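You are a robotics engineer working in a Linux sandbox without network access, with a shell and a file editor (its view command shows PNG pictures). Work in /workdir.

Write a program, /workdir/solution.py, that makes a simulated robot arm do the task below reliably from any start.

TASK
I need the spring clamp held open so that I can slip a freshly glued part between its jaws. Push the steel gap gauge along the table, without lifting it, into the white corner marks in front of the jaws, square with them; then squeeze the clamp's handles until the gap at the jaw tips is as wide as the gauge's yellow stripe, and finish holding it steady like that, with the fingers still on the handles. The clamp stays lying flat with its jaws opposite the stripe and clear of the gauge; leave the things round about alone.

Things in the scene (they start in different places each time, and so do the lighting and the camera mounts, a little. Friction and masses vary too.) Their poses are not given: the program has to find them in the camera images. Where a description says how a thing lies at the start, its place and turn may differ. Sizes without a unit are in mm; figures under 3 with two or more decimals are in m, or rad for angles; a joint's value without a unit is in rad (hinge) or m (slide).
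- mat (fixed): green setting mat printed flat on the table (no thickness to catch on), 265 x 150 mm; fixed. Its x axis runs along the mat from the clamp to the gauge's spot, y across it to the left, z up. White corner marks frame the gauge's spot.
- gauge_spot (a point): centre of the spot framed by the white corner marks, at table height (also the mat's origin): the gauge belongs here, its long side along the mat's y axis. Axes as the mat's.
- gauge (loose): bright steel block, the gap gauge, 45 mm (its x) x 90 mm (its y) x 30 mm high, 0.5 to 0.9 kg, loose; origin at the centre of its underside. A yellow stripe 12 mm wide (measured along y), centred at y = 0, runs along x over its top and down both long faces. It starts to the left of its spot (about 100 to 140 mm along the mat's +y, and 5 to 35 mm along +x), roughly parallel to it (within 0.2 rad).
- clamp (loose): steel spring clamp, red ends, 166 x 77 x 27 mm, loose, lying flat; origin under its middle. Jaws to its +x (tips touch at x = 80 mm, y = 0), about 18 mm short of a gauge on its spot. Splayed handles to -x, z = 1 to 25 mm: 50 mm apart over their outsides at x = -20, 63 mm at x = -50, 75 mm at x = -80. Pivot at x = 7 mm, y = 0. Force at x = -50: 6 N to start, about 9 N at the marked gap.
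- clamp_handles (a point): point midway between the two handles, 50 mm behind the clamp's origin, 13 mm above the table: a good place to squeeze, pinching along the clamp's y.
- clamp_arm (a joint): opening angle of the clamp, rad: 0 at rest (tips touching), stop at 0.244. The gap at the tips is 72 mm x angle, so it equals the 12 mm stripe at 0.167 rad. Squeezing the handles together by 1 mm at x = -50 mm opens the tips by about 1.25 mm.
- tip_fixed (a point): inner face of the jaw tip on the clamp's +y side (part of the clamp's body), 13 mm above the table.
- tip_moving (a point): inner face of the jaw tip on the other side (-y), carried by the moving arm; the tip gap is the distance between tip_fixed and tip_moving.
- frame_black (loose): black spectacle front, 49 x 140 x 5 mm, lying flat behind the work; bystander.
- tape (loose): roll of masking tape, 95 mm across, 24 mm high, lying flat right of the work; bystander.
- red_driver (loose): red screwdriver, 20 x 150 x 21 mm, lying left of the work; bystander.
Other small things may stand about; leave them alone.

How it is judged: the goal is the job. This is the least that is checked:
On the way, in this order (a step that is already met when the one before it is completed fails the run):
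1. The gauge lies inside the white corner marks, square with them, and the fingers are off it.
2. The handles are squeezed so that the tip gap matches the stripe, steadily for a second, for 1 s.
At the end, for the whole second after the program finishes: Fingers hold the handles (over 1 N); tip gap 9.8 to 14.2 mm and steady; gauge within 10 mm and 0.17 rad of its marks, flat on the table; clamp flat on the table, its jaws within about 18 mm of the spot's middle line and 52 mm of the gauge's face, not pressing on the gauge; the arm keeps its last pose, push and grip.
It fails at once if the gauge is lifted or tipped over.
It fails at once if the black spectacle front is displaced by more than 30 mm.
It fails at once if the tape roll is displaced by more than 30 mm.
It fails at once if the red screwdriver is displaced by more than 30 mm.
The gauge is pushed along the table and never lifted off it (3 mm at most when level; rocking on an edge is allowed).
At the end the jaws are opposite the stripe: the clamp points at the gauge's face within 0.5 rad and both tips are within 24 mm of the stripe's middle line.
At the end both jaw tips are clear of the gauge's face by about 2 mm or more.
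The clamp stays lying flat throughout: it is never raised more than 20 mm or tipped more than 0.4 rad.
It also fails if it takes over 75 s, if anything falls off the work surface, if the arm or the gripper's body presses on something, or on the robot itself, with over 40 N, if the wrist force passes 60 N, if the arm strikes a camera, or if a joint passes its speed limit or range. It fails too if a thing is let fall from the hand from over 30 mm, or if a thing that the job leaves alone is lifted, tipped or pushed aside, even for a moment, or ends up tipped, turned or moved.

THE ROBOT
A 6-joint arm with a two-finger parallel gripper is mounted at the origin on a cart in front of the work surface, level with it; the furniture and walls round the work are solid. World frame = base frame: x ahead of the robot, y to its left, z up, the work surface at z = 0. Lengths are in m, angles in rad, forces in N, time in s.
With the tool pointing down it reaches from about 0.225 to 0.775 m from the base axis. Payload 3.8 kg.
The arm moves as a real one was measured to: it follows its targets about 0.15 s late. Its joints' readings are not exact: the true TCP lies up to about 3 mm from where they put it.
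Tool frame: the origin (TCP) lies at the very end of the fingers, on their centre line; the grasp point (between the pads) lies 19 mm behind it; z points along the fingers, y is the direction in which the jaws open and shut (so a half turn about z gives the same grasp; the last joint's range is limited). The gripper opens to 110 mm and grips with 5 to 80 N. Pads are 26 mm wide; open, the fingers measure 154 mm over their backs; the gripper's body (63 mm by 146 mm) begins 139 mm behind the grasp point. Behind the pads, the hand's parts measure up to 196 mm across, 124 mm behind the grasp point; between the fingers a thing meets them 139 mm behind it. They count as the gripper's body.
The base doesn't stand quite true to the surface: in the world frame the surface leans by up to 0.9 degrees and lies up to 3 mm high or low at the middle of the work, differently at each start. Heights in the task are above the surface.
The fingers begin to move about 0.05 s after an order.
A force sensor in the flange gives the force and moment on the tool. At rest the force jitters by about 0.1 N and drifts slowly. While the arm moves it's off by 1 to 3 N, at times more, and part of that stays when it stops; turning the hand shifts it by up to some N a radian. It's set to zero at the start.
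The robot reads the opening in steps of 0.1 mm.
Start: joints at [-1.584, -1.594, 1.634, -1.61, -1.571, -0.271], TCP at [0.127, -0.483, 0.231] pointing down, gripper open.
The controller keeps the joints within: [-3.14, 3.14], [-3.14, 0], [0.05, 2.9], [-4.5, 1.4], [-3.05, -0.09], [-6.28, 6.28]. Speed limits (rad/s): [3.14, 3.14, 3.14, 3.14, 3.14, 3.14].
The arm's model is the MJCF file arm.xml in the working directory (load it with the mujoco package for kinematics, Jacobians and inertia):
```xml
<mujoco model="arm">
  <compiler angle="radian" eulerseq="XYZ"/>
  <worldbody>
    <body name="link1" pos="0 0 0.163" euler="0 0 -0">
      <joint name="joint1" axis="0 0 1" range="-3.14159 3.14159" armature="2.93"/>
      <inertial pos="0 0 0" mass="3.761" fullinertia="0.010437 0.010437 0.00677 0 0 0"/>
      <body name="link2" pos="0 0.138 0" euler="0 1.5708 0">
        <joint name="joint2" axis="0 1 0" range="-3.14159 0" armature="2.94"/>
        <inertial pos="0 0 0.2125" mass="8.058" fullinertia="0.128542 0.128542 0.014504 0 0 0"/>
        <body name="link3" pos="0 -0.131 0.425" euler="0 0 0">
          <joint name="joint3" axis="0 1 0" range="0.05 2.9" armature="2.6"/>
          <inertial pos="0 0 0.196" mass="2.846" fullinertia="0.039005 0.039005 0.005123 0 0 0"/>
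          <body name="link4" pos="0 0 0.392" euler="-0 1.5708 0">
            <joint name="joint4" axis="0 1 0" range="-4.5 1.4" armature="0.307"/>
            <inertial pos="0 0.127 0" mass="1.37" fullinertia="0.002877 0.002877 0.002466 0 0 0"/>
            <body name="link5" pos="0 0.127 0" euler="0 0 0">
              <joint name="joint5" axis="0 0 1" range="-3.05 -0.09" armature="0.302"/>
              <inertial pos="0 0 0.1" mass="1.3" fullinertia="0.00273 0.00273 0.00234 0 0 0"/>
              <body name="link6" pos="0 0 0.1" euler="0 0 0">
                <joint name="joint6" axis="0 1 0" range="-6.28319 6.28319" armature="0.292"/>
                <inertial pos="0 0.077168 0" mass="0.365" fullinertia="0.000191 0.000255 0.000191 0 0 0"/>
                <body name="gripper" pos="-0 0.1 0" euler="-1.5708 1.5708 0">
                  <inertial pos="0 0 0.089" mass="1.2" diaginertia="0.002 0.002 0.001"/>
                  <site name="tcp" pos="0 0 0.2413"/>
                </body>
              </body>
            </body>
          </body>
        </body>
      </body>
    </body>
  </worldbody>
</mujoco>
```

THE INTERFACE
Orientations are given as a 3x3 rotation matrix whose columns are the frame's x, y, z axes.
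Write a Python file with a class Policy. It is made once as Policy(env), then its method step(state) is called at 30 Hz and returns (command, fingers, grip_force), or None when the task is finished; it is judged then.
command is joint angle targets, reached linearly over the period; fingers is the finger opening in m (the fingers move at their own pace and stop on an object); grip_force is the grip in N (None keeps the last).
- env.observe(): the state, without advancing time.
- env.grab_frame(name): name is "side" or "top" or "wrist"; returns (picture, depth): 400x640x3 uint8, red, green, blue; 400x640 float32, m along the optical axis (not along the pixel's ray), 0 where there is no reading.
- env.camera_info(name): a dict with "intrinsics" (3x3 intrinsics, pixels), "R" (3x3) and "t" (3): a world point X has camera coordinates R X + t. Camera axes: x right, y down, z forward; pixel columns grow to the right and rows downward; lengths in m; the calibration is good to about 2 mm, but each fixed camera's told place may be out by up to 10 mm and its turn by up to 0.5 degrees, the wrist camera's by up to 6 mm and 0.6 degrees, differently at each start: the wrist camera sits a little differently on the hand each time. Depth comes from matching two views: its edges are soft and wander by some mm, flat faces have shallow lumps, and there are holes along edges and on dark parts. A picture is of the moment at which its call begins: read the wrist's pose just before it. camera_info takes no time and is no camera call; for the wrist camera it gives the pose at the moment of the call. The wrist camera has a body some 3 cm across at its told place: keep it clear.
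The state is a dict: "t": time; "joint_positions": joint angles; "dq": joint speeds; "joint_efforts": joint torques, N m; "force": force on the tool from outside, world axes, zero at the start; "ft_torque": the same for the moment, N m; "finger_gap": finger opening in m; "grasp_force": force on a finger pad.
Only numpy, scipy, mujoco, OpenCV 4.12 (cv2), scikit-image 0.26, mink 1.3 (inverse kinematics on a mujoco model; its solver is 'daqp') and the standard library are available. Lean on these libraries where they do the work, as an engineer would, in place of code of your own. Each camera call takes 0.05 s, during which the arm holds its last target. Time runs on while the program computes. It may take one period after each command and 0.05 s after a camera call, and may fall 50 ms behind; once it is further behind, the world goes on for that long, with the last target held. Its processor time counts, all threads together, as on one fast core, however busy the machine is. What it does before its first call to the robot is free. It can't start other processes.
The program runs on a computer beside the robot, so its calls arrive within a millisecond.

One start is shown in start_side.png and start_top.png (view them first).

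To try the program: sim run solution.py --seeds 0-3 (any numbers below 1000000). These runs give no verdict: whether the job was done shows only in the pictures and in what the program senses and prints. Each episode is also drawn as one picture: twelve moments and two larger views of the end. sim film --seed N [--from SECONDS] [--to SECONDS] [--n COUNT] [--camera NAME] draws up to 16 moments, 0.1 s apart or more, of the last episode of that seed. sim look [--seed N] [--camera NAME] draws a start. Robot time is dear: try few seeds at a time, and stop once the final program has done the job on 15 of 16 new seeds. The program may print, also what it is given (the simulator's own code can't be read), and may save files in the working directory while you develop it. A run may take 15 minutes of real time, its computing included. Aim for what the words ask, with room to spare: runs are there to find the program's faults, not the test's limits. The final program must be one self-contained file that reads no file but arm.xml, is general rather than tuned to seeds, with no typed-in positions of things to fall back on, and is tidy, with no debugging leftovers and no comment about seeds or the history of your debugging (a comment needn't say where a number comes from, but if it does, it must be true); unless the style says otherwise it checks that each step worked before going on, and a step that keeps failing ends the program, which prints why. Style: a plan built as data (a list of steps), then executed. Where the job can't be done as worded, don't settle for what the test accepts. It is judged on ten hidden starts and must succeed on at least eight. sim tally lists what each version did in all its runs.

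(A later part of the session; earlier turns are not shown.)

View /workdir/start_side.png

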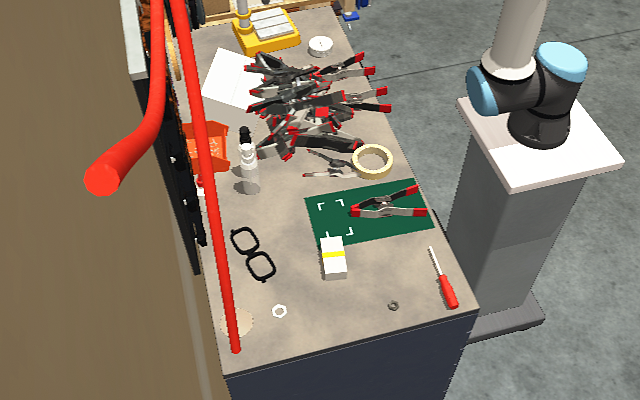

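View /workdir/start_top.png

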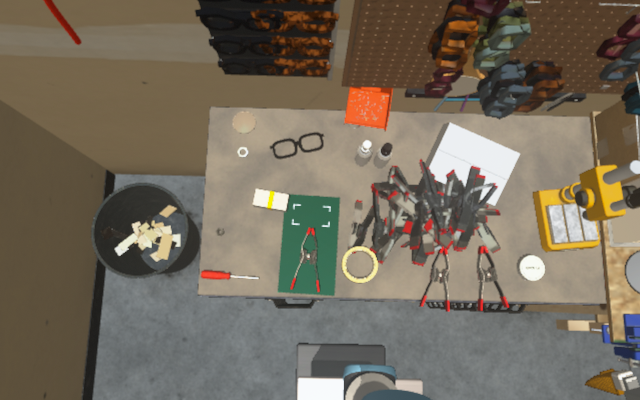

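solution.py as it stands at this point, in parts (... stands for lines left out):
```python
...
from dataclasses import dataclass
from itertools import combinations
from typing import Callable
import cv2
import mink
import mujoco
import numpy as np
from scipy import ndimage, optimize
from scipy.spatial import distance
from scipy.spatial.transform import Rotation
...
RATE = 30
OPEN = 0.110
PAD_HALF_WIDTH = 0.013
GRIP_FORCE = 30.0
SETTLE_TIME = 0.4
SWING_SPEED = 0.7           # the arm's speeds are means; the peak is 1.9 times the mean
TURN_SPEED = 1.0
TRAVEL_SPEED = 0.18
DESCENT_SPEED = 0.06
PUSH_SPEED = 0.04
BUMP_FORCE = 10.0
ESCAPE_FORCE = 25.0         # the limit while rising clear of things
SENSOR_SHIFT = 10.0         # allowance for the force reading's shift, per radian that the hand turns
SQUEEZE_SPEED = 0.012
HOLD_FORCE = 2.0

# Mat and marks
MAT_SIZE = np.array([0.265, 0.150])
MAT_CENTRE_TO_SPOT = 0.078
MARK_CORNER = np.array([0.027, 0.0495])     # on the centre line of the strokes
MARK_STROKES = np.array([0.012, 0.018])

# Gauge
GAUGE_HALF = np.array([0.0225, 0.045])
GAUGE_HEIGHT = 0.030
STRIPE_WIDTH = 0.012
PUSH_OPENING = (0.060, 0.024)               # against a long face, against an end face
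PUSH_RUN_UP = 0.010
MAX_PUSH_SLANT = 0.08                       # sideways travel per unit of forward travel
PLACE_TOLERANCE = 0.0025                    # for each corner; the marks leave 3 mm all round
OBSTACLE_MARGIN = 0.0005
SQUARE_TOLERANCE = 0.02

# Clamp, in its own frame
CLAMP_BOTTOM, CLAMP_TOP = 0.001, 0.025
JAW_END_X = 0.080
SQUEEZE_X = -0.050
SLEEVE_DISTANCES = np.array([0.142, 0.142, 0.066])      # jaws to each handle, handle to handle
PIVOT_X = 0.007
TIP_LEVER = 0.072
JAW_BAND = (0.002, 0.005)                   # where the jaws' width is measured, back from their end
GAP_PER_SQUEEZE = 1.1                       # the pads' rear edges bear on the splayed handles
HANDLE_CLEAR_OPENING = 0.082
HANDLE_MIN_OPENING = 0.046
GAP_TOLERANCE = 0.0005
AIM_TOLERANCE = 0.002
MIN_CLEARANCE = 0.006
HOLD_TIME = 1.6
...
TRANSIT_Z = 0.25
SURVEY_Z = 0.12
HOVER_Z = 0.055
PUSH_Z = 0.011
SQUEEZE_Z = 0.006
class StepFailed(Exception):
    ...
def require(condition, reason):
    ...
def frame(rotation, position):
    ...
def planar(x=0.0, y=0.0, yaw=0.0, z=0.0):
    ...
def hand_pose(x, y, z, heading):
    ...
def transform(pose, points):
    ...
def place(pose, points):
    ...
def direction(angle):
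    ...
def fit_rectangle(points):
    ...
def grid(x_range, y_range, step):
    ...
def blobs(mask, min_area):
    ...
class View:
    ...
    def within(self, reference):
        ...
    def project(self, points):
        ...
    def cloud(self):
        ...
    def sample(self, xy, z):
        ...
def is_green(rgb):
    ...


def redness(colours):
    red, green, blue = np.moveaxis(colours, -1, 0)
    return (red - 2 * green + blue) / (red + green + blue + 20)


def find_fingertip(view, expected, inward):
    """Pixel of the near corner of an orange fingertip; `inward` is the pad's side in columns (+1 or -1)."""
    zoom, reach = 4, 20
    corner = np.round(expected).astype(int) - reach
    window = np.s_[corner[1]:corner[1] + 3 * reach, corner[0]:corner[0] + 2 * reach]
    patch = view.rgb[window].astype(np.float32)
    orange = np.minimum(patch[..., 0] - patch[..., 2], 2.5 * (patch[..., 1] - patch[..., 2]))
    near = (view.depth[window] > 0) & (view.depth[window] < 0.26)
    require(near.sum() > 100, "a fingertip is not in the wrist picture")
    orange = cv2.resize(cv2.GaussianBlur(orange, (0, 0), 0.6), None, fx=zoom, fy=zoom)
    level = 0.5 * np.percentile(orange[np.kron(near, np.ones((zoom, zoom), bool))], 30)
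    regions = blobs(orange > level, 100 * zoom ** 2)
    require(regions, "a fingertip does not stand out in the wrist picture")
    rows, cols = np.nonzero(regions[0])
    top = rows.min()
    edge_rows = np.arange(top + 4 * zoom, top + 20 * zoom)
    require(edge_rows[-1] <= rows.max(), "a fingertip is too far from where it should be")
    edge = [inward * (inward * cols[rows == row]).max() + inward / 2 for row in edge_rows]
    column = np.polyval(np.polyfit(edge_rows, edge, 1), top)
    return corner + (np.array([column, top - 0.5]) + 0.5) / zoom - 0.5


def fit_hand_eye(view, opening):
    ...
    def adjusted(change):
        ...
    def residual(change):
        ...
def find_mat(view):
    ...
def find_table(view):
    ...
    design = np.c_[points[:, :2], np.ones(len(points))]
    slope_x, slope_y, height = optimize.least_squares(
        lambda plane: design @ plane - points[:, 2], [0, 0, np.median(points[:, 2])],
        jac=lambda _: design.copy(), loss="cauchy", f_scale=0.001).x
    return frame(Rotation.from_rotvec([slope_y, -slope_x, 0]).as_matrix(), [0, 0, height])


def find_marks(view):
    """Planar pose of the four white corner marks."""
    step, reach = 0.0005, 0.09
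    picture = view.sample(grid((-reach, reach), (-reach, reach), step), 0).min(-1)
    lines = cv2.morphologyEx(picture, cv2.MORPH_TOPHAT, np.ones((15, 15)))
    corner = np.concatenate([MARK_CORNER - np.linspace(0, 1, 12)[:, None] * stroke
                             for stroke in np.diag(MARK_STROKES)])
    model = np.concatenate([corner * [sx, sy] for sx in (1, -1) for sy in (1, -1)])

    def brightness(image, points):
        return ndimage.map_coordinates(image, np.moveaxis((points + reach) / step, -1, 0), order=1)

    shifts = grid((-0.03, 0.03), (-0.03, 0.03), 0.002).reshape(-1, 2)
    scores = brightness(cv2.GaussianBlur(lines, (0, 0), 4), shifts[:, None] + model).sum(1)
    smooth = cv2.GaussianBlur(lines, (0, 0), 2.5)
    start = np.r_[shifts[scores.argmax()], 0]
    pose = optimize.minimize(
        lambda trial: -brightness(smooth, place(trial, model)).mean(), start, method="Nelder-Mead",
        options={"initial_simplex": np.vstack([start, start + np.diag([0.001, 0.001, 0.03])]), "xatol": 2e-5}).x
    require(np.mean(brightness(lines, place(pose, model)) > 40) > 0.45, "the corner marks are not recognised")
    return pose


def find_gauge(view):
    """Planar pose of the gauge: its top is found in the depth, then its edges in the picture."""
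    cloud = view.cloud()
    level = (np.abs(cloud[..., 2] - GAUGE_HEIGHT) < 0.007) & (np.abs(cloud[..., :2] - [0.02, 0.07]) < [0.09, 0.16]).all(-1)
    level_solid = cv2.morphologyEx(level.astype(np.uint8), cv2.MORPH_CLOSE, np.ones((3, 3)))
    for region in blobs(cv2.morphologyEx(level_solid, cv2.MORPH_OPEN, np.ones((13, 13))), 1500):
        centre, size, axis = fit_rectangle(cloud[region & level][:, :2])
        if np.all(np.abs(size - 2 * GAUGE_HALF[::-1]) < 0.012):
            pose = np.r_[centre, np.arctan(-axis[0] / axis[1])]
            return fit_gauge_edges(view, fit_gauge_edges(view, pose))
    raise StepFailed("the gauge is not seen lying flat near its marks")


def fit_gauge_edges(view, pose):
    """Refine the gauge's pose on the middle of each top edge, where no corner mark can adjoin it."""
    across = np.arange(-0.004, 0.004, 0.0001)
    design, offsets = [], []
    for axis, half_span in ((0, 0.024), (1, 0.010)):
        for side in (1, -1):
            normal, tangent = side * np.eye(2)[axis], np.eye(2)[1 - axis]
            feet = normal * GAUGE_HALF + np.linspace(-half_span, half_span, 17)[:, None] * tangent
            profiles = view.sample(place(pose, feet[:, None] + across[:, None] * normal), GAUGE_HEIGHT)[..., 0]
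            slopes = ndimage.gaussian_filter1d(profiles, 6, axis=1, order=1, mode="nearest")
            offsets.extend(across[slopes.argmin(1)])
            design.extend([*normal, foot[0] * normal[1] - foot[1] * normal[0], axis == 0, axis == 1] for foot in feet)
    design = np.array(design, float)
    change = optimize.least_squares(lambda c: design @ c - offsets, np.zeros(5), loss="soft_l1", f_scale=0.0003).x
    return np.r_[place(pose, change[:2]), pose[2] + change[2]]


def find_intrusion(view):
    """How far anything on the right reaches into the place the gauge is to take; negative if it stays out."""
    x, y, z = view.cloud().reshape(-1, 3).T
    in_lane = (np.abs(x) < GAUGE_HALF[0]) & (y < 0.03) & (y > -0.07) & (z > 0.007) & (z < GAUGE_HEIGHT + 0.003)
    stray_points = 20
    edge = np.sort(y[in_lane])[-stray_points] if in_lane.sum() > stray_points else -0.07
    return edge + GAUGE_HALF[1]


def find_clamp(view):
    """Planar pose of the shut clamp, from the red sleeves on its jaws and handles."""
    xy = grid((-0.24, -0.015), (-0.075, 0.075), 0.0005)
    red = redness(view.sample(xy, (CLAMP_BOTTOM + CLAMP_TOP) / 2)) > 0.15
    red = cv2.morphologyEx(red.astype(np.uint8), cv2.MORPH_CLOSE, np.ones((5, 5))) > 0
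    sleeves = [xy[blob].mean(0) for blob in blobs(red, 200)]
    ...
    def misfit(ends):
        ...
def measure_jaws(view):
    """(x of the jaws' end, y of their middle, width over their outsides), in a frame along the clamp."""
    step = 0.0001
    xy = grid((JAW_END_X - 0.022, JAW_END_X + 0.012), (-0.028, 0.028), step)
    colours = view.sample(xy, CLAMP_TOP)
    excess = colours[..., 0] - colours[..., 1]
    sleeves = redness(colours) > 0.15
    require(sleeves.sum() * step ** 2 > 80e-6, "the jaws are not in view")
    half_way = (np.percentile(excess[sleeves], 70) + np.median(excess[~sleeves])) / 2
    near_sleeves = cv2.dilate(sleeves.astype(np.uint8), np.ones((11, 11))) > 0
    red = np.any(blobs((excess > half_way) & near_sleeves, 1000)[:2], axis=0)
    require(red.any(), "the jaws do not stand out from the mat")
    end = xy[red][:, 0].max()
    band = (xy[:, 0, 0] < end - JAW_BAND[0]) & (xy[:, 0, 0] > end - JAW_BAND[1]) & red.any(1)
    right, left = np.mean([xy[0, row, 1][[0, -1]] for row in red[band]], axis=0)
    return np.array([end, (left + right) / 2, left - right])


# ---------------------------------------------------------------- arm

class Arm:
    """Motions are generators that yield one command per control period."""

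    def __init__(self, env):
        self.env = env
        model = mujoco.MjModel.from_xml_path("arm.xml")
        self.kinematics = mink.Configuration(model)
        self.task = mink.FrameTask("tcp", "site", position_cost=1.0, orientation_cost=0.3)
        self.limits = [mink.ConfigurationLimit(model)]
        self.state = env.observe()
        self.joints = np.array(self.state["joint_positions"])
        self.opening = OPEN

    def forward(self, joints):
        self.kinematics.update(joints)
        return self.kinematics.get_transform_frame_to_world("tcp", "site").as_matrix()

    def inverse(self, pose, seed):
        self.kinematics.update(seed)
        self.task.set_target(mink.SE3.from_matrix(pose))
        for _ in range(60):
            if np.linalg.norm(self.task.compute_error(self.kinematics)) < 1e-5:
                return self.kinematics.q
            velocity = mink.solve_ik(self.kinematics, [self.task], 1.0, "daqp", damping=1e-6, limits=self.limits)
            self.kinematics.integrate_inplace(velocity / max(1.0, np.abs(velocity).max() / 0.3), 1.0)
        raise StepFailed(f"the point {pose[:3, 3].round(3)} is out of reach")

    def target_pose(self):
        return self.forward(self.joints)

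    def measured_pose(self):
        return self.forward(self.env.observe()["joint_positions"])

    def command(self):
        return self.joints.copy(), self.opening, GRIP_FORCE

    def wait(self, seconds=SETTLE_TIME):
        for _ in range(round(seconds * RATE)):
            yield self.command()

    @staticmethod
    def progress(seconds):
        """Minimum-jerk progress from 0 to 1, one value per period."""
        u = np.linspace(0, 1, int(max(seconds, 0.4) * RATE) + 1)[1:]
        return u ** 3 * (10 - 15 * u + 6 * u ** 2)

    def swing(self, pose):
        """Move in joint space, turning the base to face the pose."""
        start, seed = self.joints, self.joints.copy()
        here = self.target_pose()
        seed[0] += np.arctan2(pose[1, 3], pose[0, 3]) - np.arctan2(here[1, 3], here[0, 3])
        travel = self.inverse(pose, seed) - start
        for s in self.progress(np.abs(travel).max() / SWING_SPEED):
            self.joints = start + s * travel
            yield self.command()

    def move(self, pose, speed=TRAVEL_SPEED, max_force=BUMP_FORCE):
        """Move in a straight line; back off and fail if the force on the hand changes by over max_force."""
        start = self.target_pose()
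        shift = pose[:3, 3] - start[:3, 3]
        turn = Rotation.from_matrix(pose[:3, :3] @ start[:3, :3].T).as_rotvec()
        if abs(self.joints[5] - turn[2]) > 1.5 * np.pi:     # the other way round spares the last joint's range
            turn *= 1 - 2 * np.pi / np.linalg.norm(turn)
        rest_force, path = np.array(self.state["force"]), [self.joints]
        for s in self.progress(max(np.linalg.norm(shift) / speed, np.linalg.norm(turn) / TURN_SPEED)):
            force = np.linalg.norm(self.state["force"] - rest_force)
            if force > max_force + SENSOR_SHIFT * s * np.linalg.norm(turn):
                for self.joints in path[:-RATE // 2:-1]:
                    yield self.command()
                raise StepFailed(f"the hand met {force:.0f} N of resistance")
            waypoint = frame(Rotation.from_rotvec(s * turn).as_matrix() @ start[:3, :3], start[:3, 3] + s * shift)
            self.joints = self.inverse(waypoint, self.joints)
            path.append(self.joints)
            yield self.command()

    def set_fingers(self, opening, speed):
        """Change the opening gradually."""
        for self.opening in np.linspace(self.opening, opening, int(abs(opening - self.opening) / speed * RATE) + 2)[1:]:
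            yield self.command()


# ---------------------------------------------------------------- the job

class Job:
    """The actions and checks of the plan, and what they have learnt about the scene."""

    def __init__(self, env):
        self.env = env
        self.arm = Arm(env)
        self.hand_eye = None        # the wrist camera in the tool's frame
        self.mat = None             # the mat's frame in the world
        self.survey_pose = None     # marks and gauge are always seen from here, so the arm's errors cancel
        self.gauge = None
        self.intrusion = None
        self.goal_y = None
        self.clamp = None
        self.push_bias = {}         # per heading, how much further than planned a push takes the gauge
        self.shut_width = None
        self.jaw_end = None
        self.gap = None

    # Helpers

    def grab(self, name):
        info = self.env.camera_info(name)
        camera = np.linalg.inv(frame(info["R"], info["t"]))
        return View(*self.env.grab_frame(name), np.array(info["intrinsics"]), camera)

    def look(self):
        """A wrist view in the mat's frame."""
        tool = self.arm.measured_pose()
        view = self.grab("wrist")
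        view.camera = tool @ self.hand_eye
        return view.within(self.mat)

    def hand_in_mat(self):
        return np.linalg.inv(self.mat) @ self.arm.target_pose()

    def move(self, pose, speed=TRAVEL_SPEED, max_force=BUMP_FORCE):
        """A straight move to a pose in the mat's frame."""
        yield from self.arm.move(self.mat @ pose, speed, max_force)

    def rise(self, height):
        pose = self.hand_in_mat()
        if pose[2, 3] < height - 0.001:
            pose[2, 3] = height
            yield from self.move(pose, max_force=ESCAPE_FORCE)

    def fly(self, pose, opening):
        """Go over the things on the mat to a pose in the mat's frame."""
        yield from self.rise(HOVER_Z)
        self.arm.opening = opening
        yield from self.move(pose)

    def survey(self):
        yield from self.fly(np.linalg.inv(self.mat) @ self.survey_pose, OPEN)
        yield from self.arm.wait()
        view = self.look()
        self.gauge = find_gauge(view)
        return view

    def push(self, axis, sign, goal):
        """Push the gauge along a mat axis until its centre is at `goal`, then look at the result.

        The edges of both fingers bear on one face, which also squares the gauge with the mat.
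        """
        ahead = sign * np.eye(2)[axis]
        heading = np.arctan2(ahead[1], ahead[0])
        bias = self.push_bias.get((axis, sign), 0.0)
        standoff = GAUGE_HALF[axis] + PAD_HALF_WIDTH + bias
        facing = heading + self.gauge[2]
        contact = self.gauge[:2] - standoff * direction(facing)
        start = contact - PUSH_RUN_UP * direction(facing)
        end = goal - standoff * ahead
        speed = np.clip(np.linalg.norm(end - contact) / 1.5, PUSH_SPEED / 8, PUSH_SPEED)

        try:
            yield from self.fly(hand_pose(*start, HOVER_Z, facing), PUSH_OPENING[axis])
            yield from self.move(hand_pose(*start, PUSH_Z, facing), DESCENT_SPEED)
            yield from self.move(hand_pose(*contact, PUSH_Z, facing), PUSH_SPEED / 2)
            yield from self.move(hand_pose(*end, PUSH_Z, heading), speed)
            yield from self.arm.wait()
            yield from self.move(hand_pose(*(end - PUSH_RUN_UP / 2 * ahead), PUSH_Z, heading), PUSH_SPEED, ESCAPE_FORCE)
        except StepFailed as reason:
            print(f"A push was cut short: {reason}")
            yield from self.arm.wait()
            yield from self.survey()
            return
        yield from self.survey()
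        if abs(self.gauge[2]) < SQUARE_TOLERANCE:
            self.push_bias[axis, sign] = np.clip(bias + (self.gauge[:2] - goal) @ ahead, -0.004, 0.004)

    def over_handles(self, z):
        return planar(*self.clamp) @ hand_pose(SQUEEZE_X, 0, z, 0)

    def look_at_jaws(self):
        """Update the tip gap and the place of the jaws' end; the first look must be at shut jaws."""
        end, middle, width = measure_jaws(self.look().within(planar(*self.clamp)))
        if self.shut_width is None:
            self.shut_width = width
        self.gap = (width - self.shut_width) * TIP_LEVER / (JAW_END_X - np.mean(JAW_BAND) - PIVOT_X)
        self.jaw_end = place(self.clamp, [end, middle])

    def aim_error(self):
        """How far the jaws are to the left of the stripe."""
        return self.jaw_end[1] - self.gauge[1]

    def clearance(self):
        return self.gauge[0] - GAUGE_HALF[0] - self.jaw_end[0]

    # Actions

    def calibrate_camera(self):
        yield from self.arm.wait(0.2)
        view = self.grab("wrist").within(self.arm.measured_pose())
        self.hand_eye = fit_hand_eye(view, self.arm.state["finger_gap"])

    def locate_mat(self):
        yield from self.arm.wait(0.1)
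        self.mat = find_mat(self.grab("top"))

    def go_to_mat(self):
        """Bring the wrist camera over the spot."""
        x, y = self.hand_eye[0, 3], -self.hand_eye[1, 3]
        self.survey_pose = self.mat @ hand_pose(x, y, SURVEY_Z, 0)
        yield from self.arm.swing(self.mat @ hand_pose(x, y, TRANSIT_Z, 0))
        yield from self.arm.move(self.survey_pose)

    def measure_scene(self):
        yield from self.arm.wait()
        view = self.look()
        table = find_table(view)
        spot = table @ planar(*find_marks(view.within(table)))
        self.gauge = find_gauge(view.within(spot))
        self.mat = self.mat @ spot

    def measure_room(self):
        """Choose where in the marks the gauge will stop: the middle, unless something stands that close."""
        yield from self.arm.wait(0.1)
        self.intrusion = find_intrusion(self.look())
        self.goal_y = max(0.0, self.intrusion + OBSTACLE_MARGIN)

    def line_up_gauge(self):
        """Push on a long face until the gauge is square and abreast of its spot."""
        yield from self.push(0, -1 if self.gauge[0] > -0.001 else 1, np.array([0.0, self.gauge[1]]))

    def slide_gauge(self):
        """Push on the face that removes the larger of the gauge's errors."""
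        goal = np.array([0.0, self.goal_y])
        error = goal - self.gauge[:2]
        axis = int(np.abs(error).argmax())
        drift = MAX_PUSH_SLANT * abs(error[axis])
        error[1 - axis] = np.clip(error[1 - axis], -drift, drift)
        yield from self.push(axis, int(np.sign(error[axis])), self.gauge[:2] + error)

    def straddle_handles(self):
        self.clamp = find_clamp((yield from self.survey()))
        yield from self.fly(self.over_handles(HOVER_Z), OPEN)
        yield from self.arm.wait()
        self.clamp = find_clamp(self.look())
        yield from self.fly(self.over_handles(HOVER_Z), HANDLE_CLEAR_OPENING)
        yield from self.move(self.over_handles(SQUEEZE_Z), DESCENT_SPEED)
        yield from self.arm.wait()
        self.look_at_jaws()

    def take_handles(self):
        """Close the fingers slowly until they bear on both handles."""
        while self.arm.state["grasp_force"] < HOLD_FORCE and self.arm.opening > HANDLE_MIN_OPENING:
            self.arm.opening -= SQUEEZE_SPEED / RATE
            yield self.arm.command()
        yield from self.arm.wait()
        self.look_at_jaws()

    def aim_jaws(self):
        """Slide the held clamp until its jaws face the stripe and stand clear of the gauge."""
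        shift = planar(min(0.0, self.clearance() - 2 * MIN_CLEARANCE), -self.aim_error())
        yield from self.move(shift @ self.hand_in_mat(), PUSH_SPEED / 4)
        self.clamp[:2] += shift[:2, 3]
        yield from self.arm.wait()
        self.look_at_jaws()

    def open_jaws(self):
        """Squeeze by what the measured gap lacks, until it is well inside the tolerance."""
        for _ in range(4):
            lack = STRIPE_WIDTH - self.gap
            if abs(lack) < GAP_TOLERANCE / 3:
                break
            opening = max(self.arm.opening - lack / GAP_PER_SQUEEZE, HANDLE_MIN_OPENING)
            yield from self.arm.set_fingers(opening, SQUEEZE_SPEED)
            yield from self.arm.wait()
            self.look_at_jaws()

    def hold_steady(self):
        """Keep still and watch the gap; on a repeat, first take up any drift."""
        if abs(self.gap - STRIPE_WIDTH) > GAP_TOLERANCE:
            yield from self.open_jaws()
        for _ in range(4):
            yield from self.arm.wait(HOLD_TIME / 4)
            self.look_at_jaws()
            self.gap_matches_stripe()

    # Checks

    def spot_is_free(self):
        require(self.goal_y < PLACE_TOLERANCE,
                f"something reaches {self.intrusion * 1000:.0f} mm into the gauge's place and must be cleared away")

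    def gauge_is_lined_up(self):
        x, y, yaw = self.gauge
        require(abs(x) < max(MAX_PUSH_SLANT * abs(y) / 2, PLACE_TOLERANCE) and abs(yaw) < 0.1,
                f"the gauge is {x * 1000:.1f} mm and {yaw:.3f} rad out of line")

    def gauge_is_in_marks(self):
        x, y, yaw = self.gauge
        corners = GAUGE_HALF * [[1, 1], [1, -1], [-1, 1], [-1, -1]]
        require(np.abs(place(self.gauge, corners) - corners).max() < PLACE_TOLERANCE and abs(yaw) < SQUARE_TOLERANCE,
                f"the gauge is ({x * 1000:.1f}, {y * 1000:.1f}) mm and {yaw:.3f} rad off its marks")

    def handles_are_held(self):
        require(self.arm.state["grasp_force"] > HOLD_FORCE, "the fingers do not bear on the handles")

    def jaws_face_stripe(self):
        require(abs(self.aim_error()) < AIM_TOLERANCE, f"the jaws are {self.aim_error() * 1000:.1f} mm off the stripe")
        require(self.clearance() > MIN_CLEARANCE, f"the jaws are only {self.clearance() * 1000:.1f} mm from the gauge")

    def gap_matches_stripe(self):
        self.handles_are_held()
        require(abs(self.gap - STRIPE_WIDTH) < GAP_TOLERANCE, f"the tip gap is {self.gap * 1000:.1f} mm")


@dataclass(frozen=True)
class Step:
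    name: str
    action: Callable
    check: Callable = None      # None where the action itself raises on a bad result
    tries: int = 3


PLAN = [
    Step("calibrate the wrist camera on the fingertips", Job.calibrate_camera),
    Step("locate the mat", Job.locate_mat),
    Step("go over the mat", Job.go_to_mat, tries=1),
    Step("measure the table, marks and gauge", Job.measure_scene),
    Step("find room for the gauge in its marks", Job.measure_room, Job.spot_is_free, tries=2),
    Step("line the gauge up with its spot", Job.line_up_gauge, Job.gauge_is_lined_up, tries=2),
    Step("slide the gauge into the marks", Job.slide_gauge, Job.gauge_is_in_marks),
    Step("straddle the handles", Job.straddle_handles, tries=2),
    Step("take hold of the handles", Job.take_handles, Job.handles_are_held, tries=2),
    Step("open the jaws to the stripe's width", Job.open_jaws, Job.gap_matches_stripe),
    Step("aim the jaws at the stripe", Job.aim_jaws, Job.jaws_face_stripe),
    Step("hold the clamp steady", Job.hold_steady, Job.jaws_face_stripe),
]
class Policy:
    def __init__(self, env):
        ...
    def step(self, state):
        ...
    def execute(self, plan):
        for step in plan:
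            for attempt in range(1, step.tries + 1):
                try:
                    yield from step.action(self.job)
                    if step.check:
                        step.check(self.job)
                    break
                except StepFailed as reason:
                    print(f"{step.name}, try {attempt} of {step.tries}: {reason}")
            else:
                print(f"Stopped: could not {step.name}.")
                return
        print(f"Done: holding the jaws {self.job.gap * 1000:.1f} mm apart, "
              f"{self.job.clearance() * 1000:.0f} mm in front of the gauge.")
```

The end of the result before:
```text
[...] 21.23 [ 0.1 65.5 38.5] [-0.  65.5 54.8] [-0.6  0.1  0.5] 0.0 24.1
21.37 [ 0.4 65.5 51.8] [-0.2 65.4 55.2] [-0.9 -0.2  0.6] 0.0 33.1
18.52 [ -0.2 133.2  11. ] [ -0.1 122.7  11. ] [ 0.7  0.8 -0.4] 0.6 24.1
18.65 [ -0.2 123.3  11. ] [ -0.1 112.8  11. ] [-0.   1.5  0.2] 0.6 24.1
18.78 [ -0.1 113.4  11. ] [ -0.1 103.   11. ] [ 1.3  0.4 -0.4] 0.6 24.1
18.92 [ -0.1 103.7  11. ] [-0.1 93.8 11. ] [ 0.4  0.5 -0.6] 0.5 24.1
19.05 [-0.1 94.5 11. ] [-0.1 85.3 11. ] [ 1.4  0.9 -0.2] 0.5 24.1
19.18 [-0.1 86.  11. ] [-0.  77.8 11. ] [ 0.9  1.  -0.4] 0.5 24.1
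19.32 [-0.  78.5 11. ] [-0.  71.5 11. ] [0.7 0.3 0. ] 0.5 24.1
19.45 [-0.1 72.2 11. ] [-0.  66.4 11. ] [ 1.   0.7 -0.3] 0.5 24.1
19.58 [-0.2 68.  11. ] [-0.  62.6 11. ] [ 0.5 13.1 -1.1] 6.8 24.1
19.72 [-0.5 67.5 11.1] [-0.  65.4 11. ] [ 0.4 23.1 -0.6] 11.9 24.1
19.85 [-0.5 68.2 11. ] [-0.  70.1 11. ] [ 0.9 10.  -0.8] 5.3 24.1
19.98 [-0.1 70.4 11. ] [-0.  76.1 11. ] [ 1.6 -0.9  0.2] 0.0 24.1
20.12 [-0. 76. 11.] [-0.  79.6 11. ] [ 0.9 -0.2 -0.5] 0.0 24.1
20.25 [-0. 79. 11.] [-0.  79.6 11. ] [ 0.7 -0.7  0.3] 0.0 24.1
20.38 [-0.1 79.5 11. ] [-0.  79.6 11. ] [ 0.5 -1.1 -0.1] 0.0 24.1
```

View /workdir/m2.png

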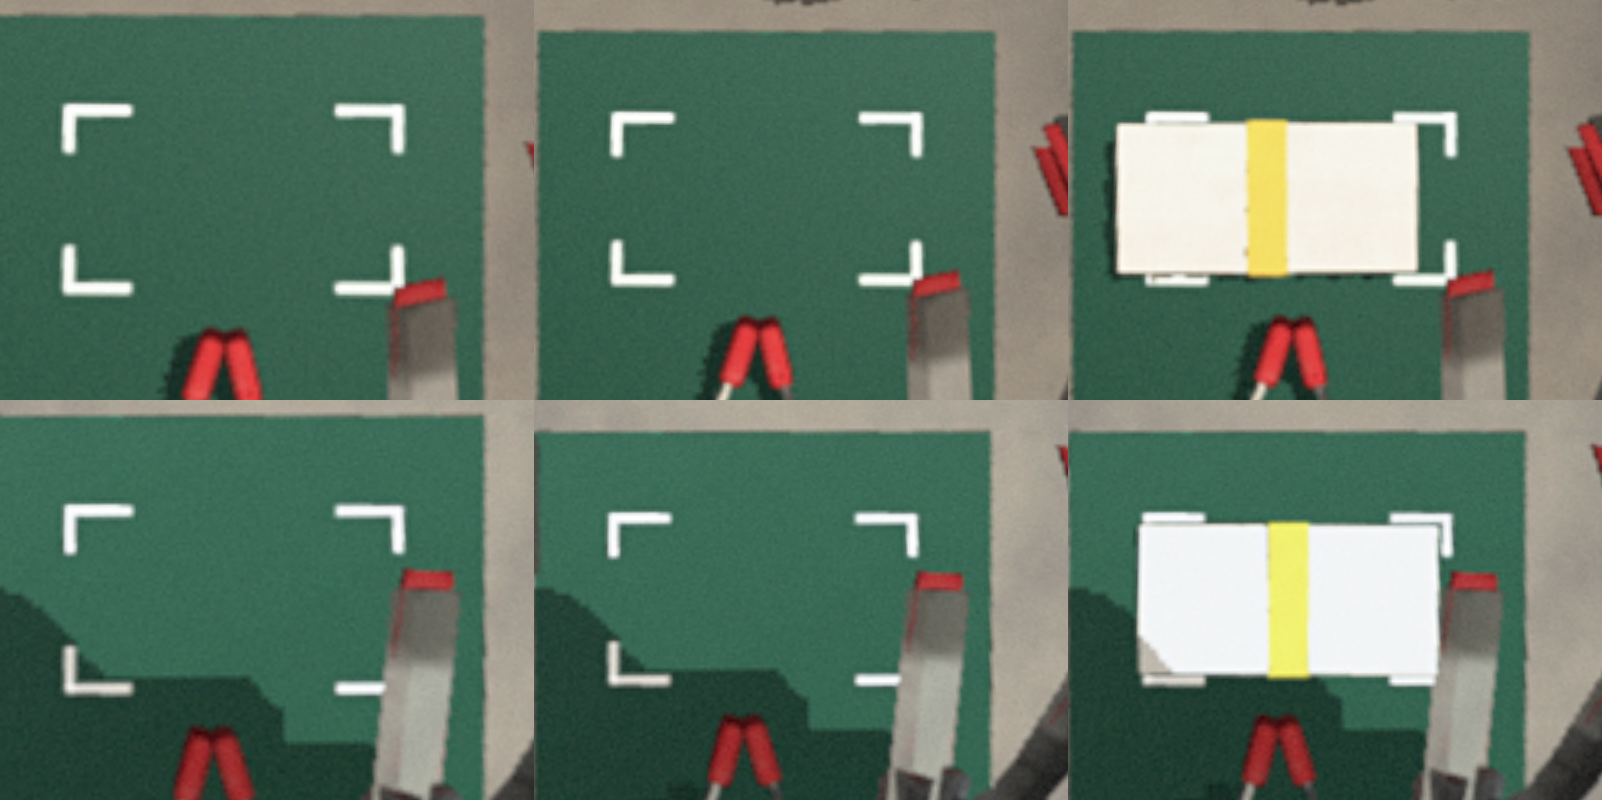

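```bash
cd /workdir; python - <<'E'
s=open('solution.py').read()
def rep(a,b):
    global s
    assert s.count(a)==1,a
    s=s.replace(a,b)
def between(a,b,new):
    global s
    i=s.index(a);j=s.index(b,i);s=s[:i]+new+s[j:]
rep('0.142, 0.142, 0.066','0.147, 0.147, 0.066')
rep('OBSTACLE_MARGIN = 0.0005\n','')
rep('''BUMP_FORCE = 10.0
''','''CREEP_SPEED = 0.005
BUMP_FORCE = 10.0
CREEP_FORCE = 6.0
''')
rep('PUSH_RUN_UP = 0.010\n','''PUSH_RUN_UP = 0.010
CREEP_LENGTH = 0.014                        # the last stretch into the marks is felt out slowly
''')
between('def find_gauge(view)','def find_intrusion','''def find_gauge(view):
    """Planar pose of the gauge: its stripe is found at the height of its top, then its edges are fitted."""
    cloud = view.cloud()
    yellow = yellowness(view.rgb.astype(np.float32)) > 0.25
    on_top = np.abs(cloud[..., 2] - GAUGE_HEIGHT) < 0.005
    in_reach = (np.abs(cloud[..., :2] - [0.02, 0.07]) < [0.09, 0.12]).all(-1)
    for region in blobs(yellow & on_top & in_reach, 150):
        points = cloud[region][:, :2]
        centre, size, axis = fit_rectangle(points)
        if np.all(np.abs(size - [2 * GAUGE_HALF[0], STRIPE_WIDTH]) < 0.008):
            pose, _ = fit_gauge_edges(view, np.r_[centre, np.arctan(axis[1] / axis[0])])
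            pose, misfit = fit_gauge_edges(view, pose)
            require(misfit < 0.0015, "the gauge's edges are not clear in the picture")
            return pose
    raise StepFailed("the gauge is not seen lying flat near its marks")


def fit_gauge_edges(view, pose):
    """Refine the gauge's pose on the stripe's edges and on the long edges between the corner marks.

    Also returns by how much the half widths found differ from the true ones.
    """
    across = np.arange(-0.004, 0.004, 0.0001)
    edge_pairs = ((0, GAUGE_HALF[0], 0.026, lambda colours: colours[..., 0]),
                  (1, STRIPE_WIDTH / 2, 0.019, lambda colours: colours[..., 0] - colours[..., 2]))
    design, offsets = [], []
    for axis, half_width, half_span, signal in edge_pairs:
        for side in (1, -1):
            normal, tangent = side * np.eye(2)[axis], np.eye(2)[1 - axis]
            feet = normal * half_width + np.linspace(-half_span, half_span, 27)[:, None] * tangent
            profiles = signal(view.sample(place(pose, feet[:, None] + across[:, None] * normal), GAUGE_HEIGHT))
            slopes = ndimage.gaussian_filter1d(profiles, 6, axis=1, order=1, mode="nearest")
            offsets.extend(across[slopes.argmin(1)])
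            design.extend([*normal, x * normal[1] - y * normal[0], axis == 0, axis == 1] for x, y in feet)
    design = np.array(design, float)
    change = optimize.least_squares(lambda c: design @ c - offsets, np.zeros(5), loss="soft_l1", f_scale=0.0003).x
    return np.r_[place(pose, change[:2]), pose[2] + change[2]], np.abs(change[3:]).max()


''')
rep('''        points = cloud[region][:, :2]
        centre, size, axis = fit_rectangle(points)
''','''        centre, size, axis = fit_rectangle(cloud[region][:, :2])
''')
rep('''def find_fingertip''','''def yellowness(colours):
    red, green, blue = np.moveaxis(colours, -1, 0)
    return (np.minimum(red, green) - blue) / (np.maximum(red, green) + 20)


def find_fingertip''')
rep('''    def brightness(image, points):
        return ndimage.map_coordinates(image, np.moveaxis((points + reach) / step, -1, 0), order=1)
''','''    def brightness(image, points, order=1):
        return ndimage.map_coordinates(image, np.moveaxis((points + reach) / step, -1, 0), order=order, prefilter=False)
''')
rep('brightness(smooth, place(trial, model))','brightness(smooth, place(trial, model), 3)')
between('''
    def measure_room''','''
    def line_up_gauge''','')
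rep('''        self.gauge = find_gauge(view.within(spot))
''','''        self.gauge = find_gauge(view.within(spot))
        self.intrusion = find_intrusion(view.within(spot))
''')
rep('        self.goal_y = None\n','')
rep('self.goal_y < PLACE','self.intrusion < PLACE')
rep('''    Step("find room for the gauge in its marks", Job.measure_room, Job.spot_is_free, tries=2),
''','')
rep('Step("measure the table, marks and gauge", Job.measure_scene)','Step("find the gauge and room for it in the marks", Job.measure_scene, Job.spot_is_free)')
rep('''        goal = np.array([0.0, self.goal_y])
        error = goal - self.gauge[:2]
''','''        if self.gauge is None:
            yield from self.survey()
        error = -self.gauge[:2]
''')
rep('self.gauge[:2] + error)','self.gauge[:2] + error, CREEP_LENGTH)')
rep('''        yield from self.push(0, -1 if''','''        if self.gauge is None:
            yield from self.survey()
        yield from self.push(0, -1 if''')
rep('def push(self, axis, sign, goal):','def push(self, axis, sign, goal, creep=0.0):')
rep('''squares the gauge with the mat.
''','''squares the gauge with the mat.
        The last `creep` metres are taken slowly and give way to a small force.
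''')
rep('''        speed = np.clip(np.linalg.norm(end - contact) / 1.5, PUSH_SPEED / 8, PUSH_SPEED)
''','''        length = np.linalg.norm(end - contact)
        self.gauge = None
''')
rep('''            yield from self.move(hand_pose(*end, PUSH_Z, heading), speed)
''','''            if length > creep:
                slow_from = end + (contact - end) * creep / length
                yield from self.move(hand_pose(*slow_from, PUSH_Z, heading), min(PUSH_SPEED, length / 1.5))
            if creep:
                yield from self.move(hand_pose(*end, PUSH_Z, heading), CREEP_SPEED, CREEP_FORCE)
''')
rep("        self.gauge = None\n        self.intrusion","        self.gauge = None           # None from the start of a push until the gauge is seen again\n        self.intrusion")
open('solution.py','w').write(s)
E
python - <<'E'
import pickle,glob,numpy as np,solution as S
np.set_printoptions(precision=1,suppress=True)
for f in glob.glob('d/r_*'):
    L=pickle.load(open(f,'rb'));print(f)
    for n,v,r in L['v']:
        v=S.View(**v)
        if n=='find_gauge':
            g=S.find_gauge(v);print('  ',r*1e3,g*1e3,round(S.fit_gauge_edges(v,g)[1]*1e3,2))
        if n=='find_marks': print('  M',r*1e3,S.find_marks(v)*1e3)
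E
```

```text
d/r_21e819.pk
  M [  4.  -13.9  10.1] [  4.  -14.    7.5]
   [ 21.6 100.4  13.4] [ 21.6 100.8  13.4] 0.06
   [  0.  100.3  -1.7] [  0.  100.6   0.1] 0.16
   [ 0.  -0.2  2.2] [ 0.  -0.2  0. ] 0.07
   [ 0.  -0.2  1.3] [ 0.  -0.2  0. ] 0.08
d/r_306032.pk
  M [-4.5  0.7 11. ] [-4.4  0.6  7.9]
   [  21.7  137.6 -200.2] [  21.8  137.9 -200.9] 0.19
   [  0.6 137.4  -1.6] [  0.6 137.7  -2.3] 0.19
d/r_503b96.pk
  M [10.5  2.5  0.4] [10.5  2.7  4.8]
   [  8.3 109.5 170.5] [  8.3 109.9 171.1] 0.05
   [  1.4 109.7  -0.8] [  1.4 110.1  -0.3] 0.05
   [ 0.2 -0.3  5.9] [ 0.1 -0.4  3.6] 0.24
   [ 0.2 -0.3  5. ] [ 0.2 -0.3  3.8] 0.23
d/r_8e72ef.pk
  M [-4.3  0.6  6.9] [-4.4  0.5  7.8]
   [  21.   137.7 -195. ] [  21.1  138.  -196.7] 0.19
d/r_34fa46.pk
  M [-4.9 -9.7 11.6] [-4.9 -9.7 11.4]
   [ 33.9 127.3  68. ] [ 33.9 127.7  66.9] 0.18
   [ -0.1 127.    3.2] [ -0.  127.4   2.7] 0.07
   [  0.7  10.3 -13.3] [ 0.5 10.3  3. ] 0.4
   [ 0.5 10.3 -7.6] [ 0.4 10.3  6.4] 0.41
   [ 0.5 10.3 -7.4] [ 0.4 10.3  6.1] 0.41
d/r_7639f2.pk
  M [ 5.5  9.  -0. ] [ 5.6  9.2 -2.2]
   [ 26.  117.5 -94.3] [ 26.1 118.  -95.2] 0.08
   [  0.1 117.6   0.5] [  0.1 117.9   0. ] 0.12
   [-0.2 -0.2 -3. ] [-0.2  0.1 -4.3] 0.02
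   [-0.3 -0.2 -3.3] [-0.2  0.1 -4.9] 0.02
d/r_d6bb20.pk
  M [ 5.  -0.5 -0.9] [ 5.2 -0.7 -1.5]
   [  5.9 108.9  45.9] [  5.9 109.3  45. ] 0.14
   [  0.7 108.6   6.1] [  0.7 109.    5.8] 0.18
   [0.6 0.4 4.6] [0.6 0.4 3.7] 0.05
   [0.7 0.4 5.6] [0.7 0.4 4.1] 0.05
d/r_fcb555.pk
  M [1.2 8.1 5.2] [1.2 8.2 2.8]
   [ 27.  103.8   3.9] [ 27.  104.1   5. ] 0.19
   [  0.8 103.7  -0.1] [  0.8 104.   -1.7] 0.18
   [-0.2 -0.2 -3.9] [-0.2 -0.2 -2.8] 0.09
   [-0.2 -0.1 -4.8] [-0.2 -0.2 -2.9] 0.08
d/r_832a5b.pk
  M [-6.2 -3.2  6.4] [-6.2 -3.2  7.1]
   [  13.2  126.1 -140.4] [  13.3  126.4 -138.1] 0.08
   [  0.9 126.   -0.3] [  0.9 126.2   1. ] 0.1
   [ 0.1 -0.3 -0.7] [ 0.  -0.4 -0.8] 0.07
   [ 0.1 -0.3 -1.2] [ 0.1 -0.4 -0.4] 0.07
d/r_426488.pk
  M [  7.5 -13.5   0. ] [  7.4 -13.6   3.7]
   [ 26.4 131.3 -31.7] [ 26.4 131.8 -33.8] 0.27
   [ -0.3 131.1   1.3] [ -0.3 131.5   1.7] 0.27
   [ 0.6  0.2 -2.3] [0.6 0.1 3.4] 0.16
   [ 0.6  0.3 -2.9] [0.6 0.1 3. ] 0.17
d/r_5a0615.pk
  M [  1.5 -17.5   0. ] [  1.4 -17.7  -0.8]
   [ 30.  118.3  15.4] [ 29.9 118.7  15.4] 0.09
   [  0.6 118.4   4.5] [  0.6 118.6   4.2] 0.07
   [ -0.1  -1.9 -15.7] [-0.1  3.9 -5.1] 0.29
   [ -0.1  -2.  -15.2] [-0.1  3.9 -4.9] 0.28
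```

```bash
cd /workdir; python - <<'E'
s=open('solution.py').read()
i=s.index('        print(f"Done:')
s=s[:i]+'''        print(f"Done: {self.job.summary()}")
'''
s=s.replace('''    # Actions
''','''    def summary(self):
        x, y, yaw = self.gauge
        return (f"gauge ({x * 1000:.1f}, {y * 1000:.1f}) mm and {yaw:.3f} rad from its spot; "
                f"tip gap {self.gap * 1000:.1f} mm, held with {self.arm.state['grasp_force']:.1f} N; "
                f"jaws {self.aim_error() * 1000:.1f} mm off the stripe and {self.clearance() * 1000:.0f} mm from the gauge.")

    # Actions
''')
open('solution.py','w').write(s)
E
sim run solution.py --seeds 21; sim run solution.py --seeds 100-107
```

```text
seed 21: ran (38.55 s)
  peaks (forces smoothed over 0.04 s; joint_speed as a share of its limit): {'wrist_N': 11.06, 'joint_speed': 0.69}
  printed:
    A push was cut short: the hand met 7 N of resistance
    slide the gauge into the marks, try 1 of 3: the gauge is (0.5, 10.3) mm and 0.002 rad off its marks
    A push was cut short: the hand met 6 N of resistance
    slide the gauge into the marks, try 2 of 3: the gauge is (0.3, 10.3) mm and 0.006 rad off its marks
    A push was cut short: the hand met 6 N of resistance
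    slide the gauge into the marks, try 3 of 3: the gauge is (0.3, 10.3) mm and 0.007 rad off its marks
    Stopped: could not slide the gauge into the marks.
seed 21 drawn, picture: /workdir/pics/film_15_21.png
1 run
seed 100: ran (36.67 s)
  peaks (forces smoothed over 0.04 s; joint_speed as a share of its limit): {'wrist_N': 2.18, 'joint_speed': 0.68}
  printed:
    Done: gauge (0.1, 0.1) mm and -0.003 rad from its spot; tip gap 12.0 mm, held with 7.9 N; jaws 0.1 mm off the stripe and 12 mm from the gauge.
seed 101: ran (36.67 s, 0.07 s of it while the program computed)
  peaks (forces smoothed over 0.04 s; joint_speed as a share of its limit): {'wrist_N': 2.06, 'joint_speed': 0.7}
  printed:
    Done: gauge (0.7, -0.1) mm and 0.008 rad from its spot; tip gap 11.9 mm, held with 7.7 N; jaws 0.1 mm off the stripe and 17 mm from the gauge.
seed 102: ran (36.87 s)
  peaks (forces smoothed over 0.04 s; joint_speed as a share of its limit): {'wrist_N': 1.96, 'joint_speed': 0.66}
  printed:
    Done: gauge (0.3, -0.5) mm and 0.001 rad from its spot; tip gap 12.0 mm, held with 7.8 N; jaws 0.1 mm off the stripe and 14 mm from the gauge.
seed 103: ran (37.03 s, 0.06 s of it while the program computed)
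  peaks (forces smoothed over 0.04 s; joint_speed as a share of its limit): {'wrist_N': 1.94, 'joint_speed': 0.68}
  printed:
    Done: gauge (0.3, -0.2) mm and 0.003 rad from its spot; tip gap 12.0 mm, held with 7.8 N; jaws -0.1 mm off the stripe and 13 mm from the gauge.
seed 104: ran (37.35 s, 0.05 s of it while the program computed)
  peaks (forces smoothed over 0.04 s; joint_speed as a share of its limit): {'wrist_N': 2.12, 'joint_speed': 0.67}
  printed:
    Done: gauge (0.3, -0.2) mm and 0.001 rad from its spot; tip gap 12.0 mm, held with 7.8 N; jaws 0.1 mm off the stripe and 17 mm from the gauge.
seed 105: ran (36.22 s)
  peaks (forces smoothed over 0.04 s; joint_speed as a share of its limit): {'wrist_N': 1.95, 'joint_speed': 0.68}
  printed:
    Done: gauge (0.8, -0.0) mm and 0.003 rad from its spot; tip gap 11.9 mm, held with 7.8 N; jaws -0.1 mm off the stripe and 16 mm from the gauge.
seed 106: ran (36.99 s, 0.06 s of it while the program computed)
  peaks (forces smoothed over 0.04 s; joint_speed as a share of its limit): {'wrist_N': 2.29, 'joint_speed': 0.66}
  printed:
    Done: gauge (-0.8, -0.0) mm and -0.006 rad from its spot; tip gap 12.0 mm, held with 7.8 N; jaws -0.1 mm off the stripe and 12 mm from the gauge.
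seed 107: ran (37.23 s)
  peaks (forces smoothed over 0.04 s; joint_speed as a share of its limit): {'wrist_N': 2.13, 'joint_speed': 0.72}
  printed:
    Done: gauge (0.9, 0.8) mm and -0.001 rad from its spot; tip gap 11.9 mm, held with 7.7 N; jaws -0.1 mm off the stripe and 17 mm from the gauge.
seed 100 drawn, picture: /workdir/pics/film_23_100.png
seed 101 drawn, picture: /workdir/pics/film_23_101.png
seed 102 drawn, picture: /workdir/pics/film_23_102.png
seed 103 drawn, picture: /workdir/pics/film_23_103.png
seed 104 drawn, picture: /workdir/pics/film_23_104.png
seed 105 drawn, picture: /workdir/pics/film_23_105.png
seed 106 drawn, picture: /workdir/pics/film_23_106.png
seed 107 drawn, picture: /workdir/pics/film_23_107.png
8 run
```

View /workdir/pics/film_23_106.png

```bash
cd /workdir; cat > ends.py <<'E'
import sys,cv2,numpy as np
t=[]
for f in sys.argv[1:]:
    a=cv2.imread(f)[675:];b=np.vstack([cv2.resize(a[:150,180:380],(400,300)),cv2.resize(a[120:345,750:1050],(400,300))]);cv2.putText(b,f[-7:-4],(3,290),0,.7,(255,255,255),2);t.append(b)
cv2.imwrite('m.png',np.vstack([np.hstack(t[i:i+4]) for i in range(0,len(t),4)]))
E
python ends.py pics/film_23_10*.png
```

View /workdir/m.png

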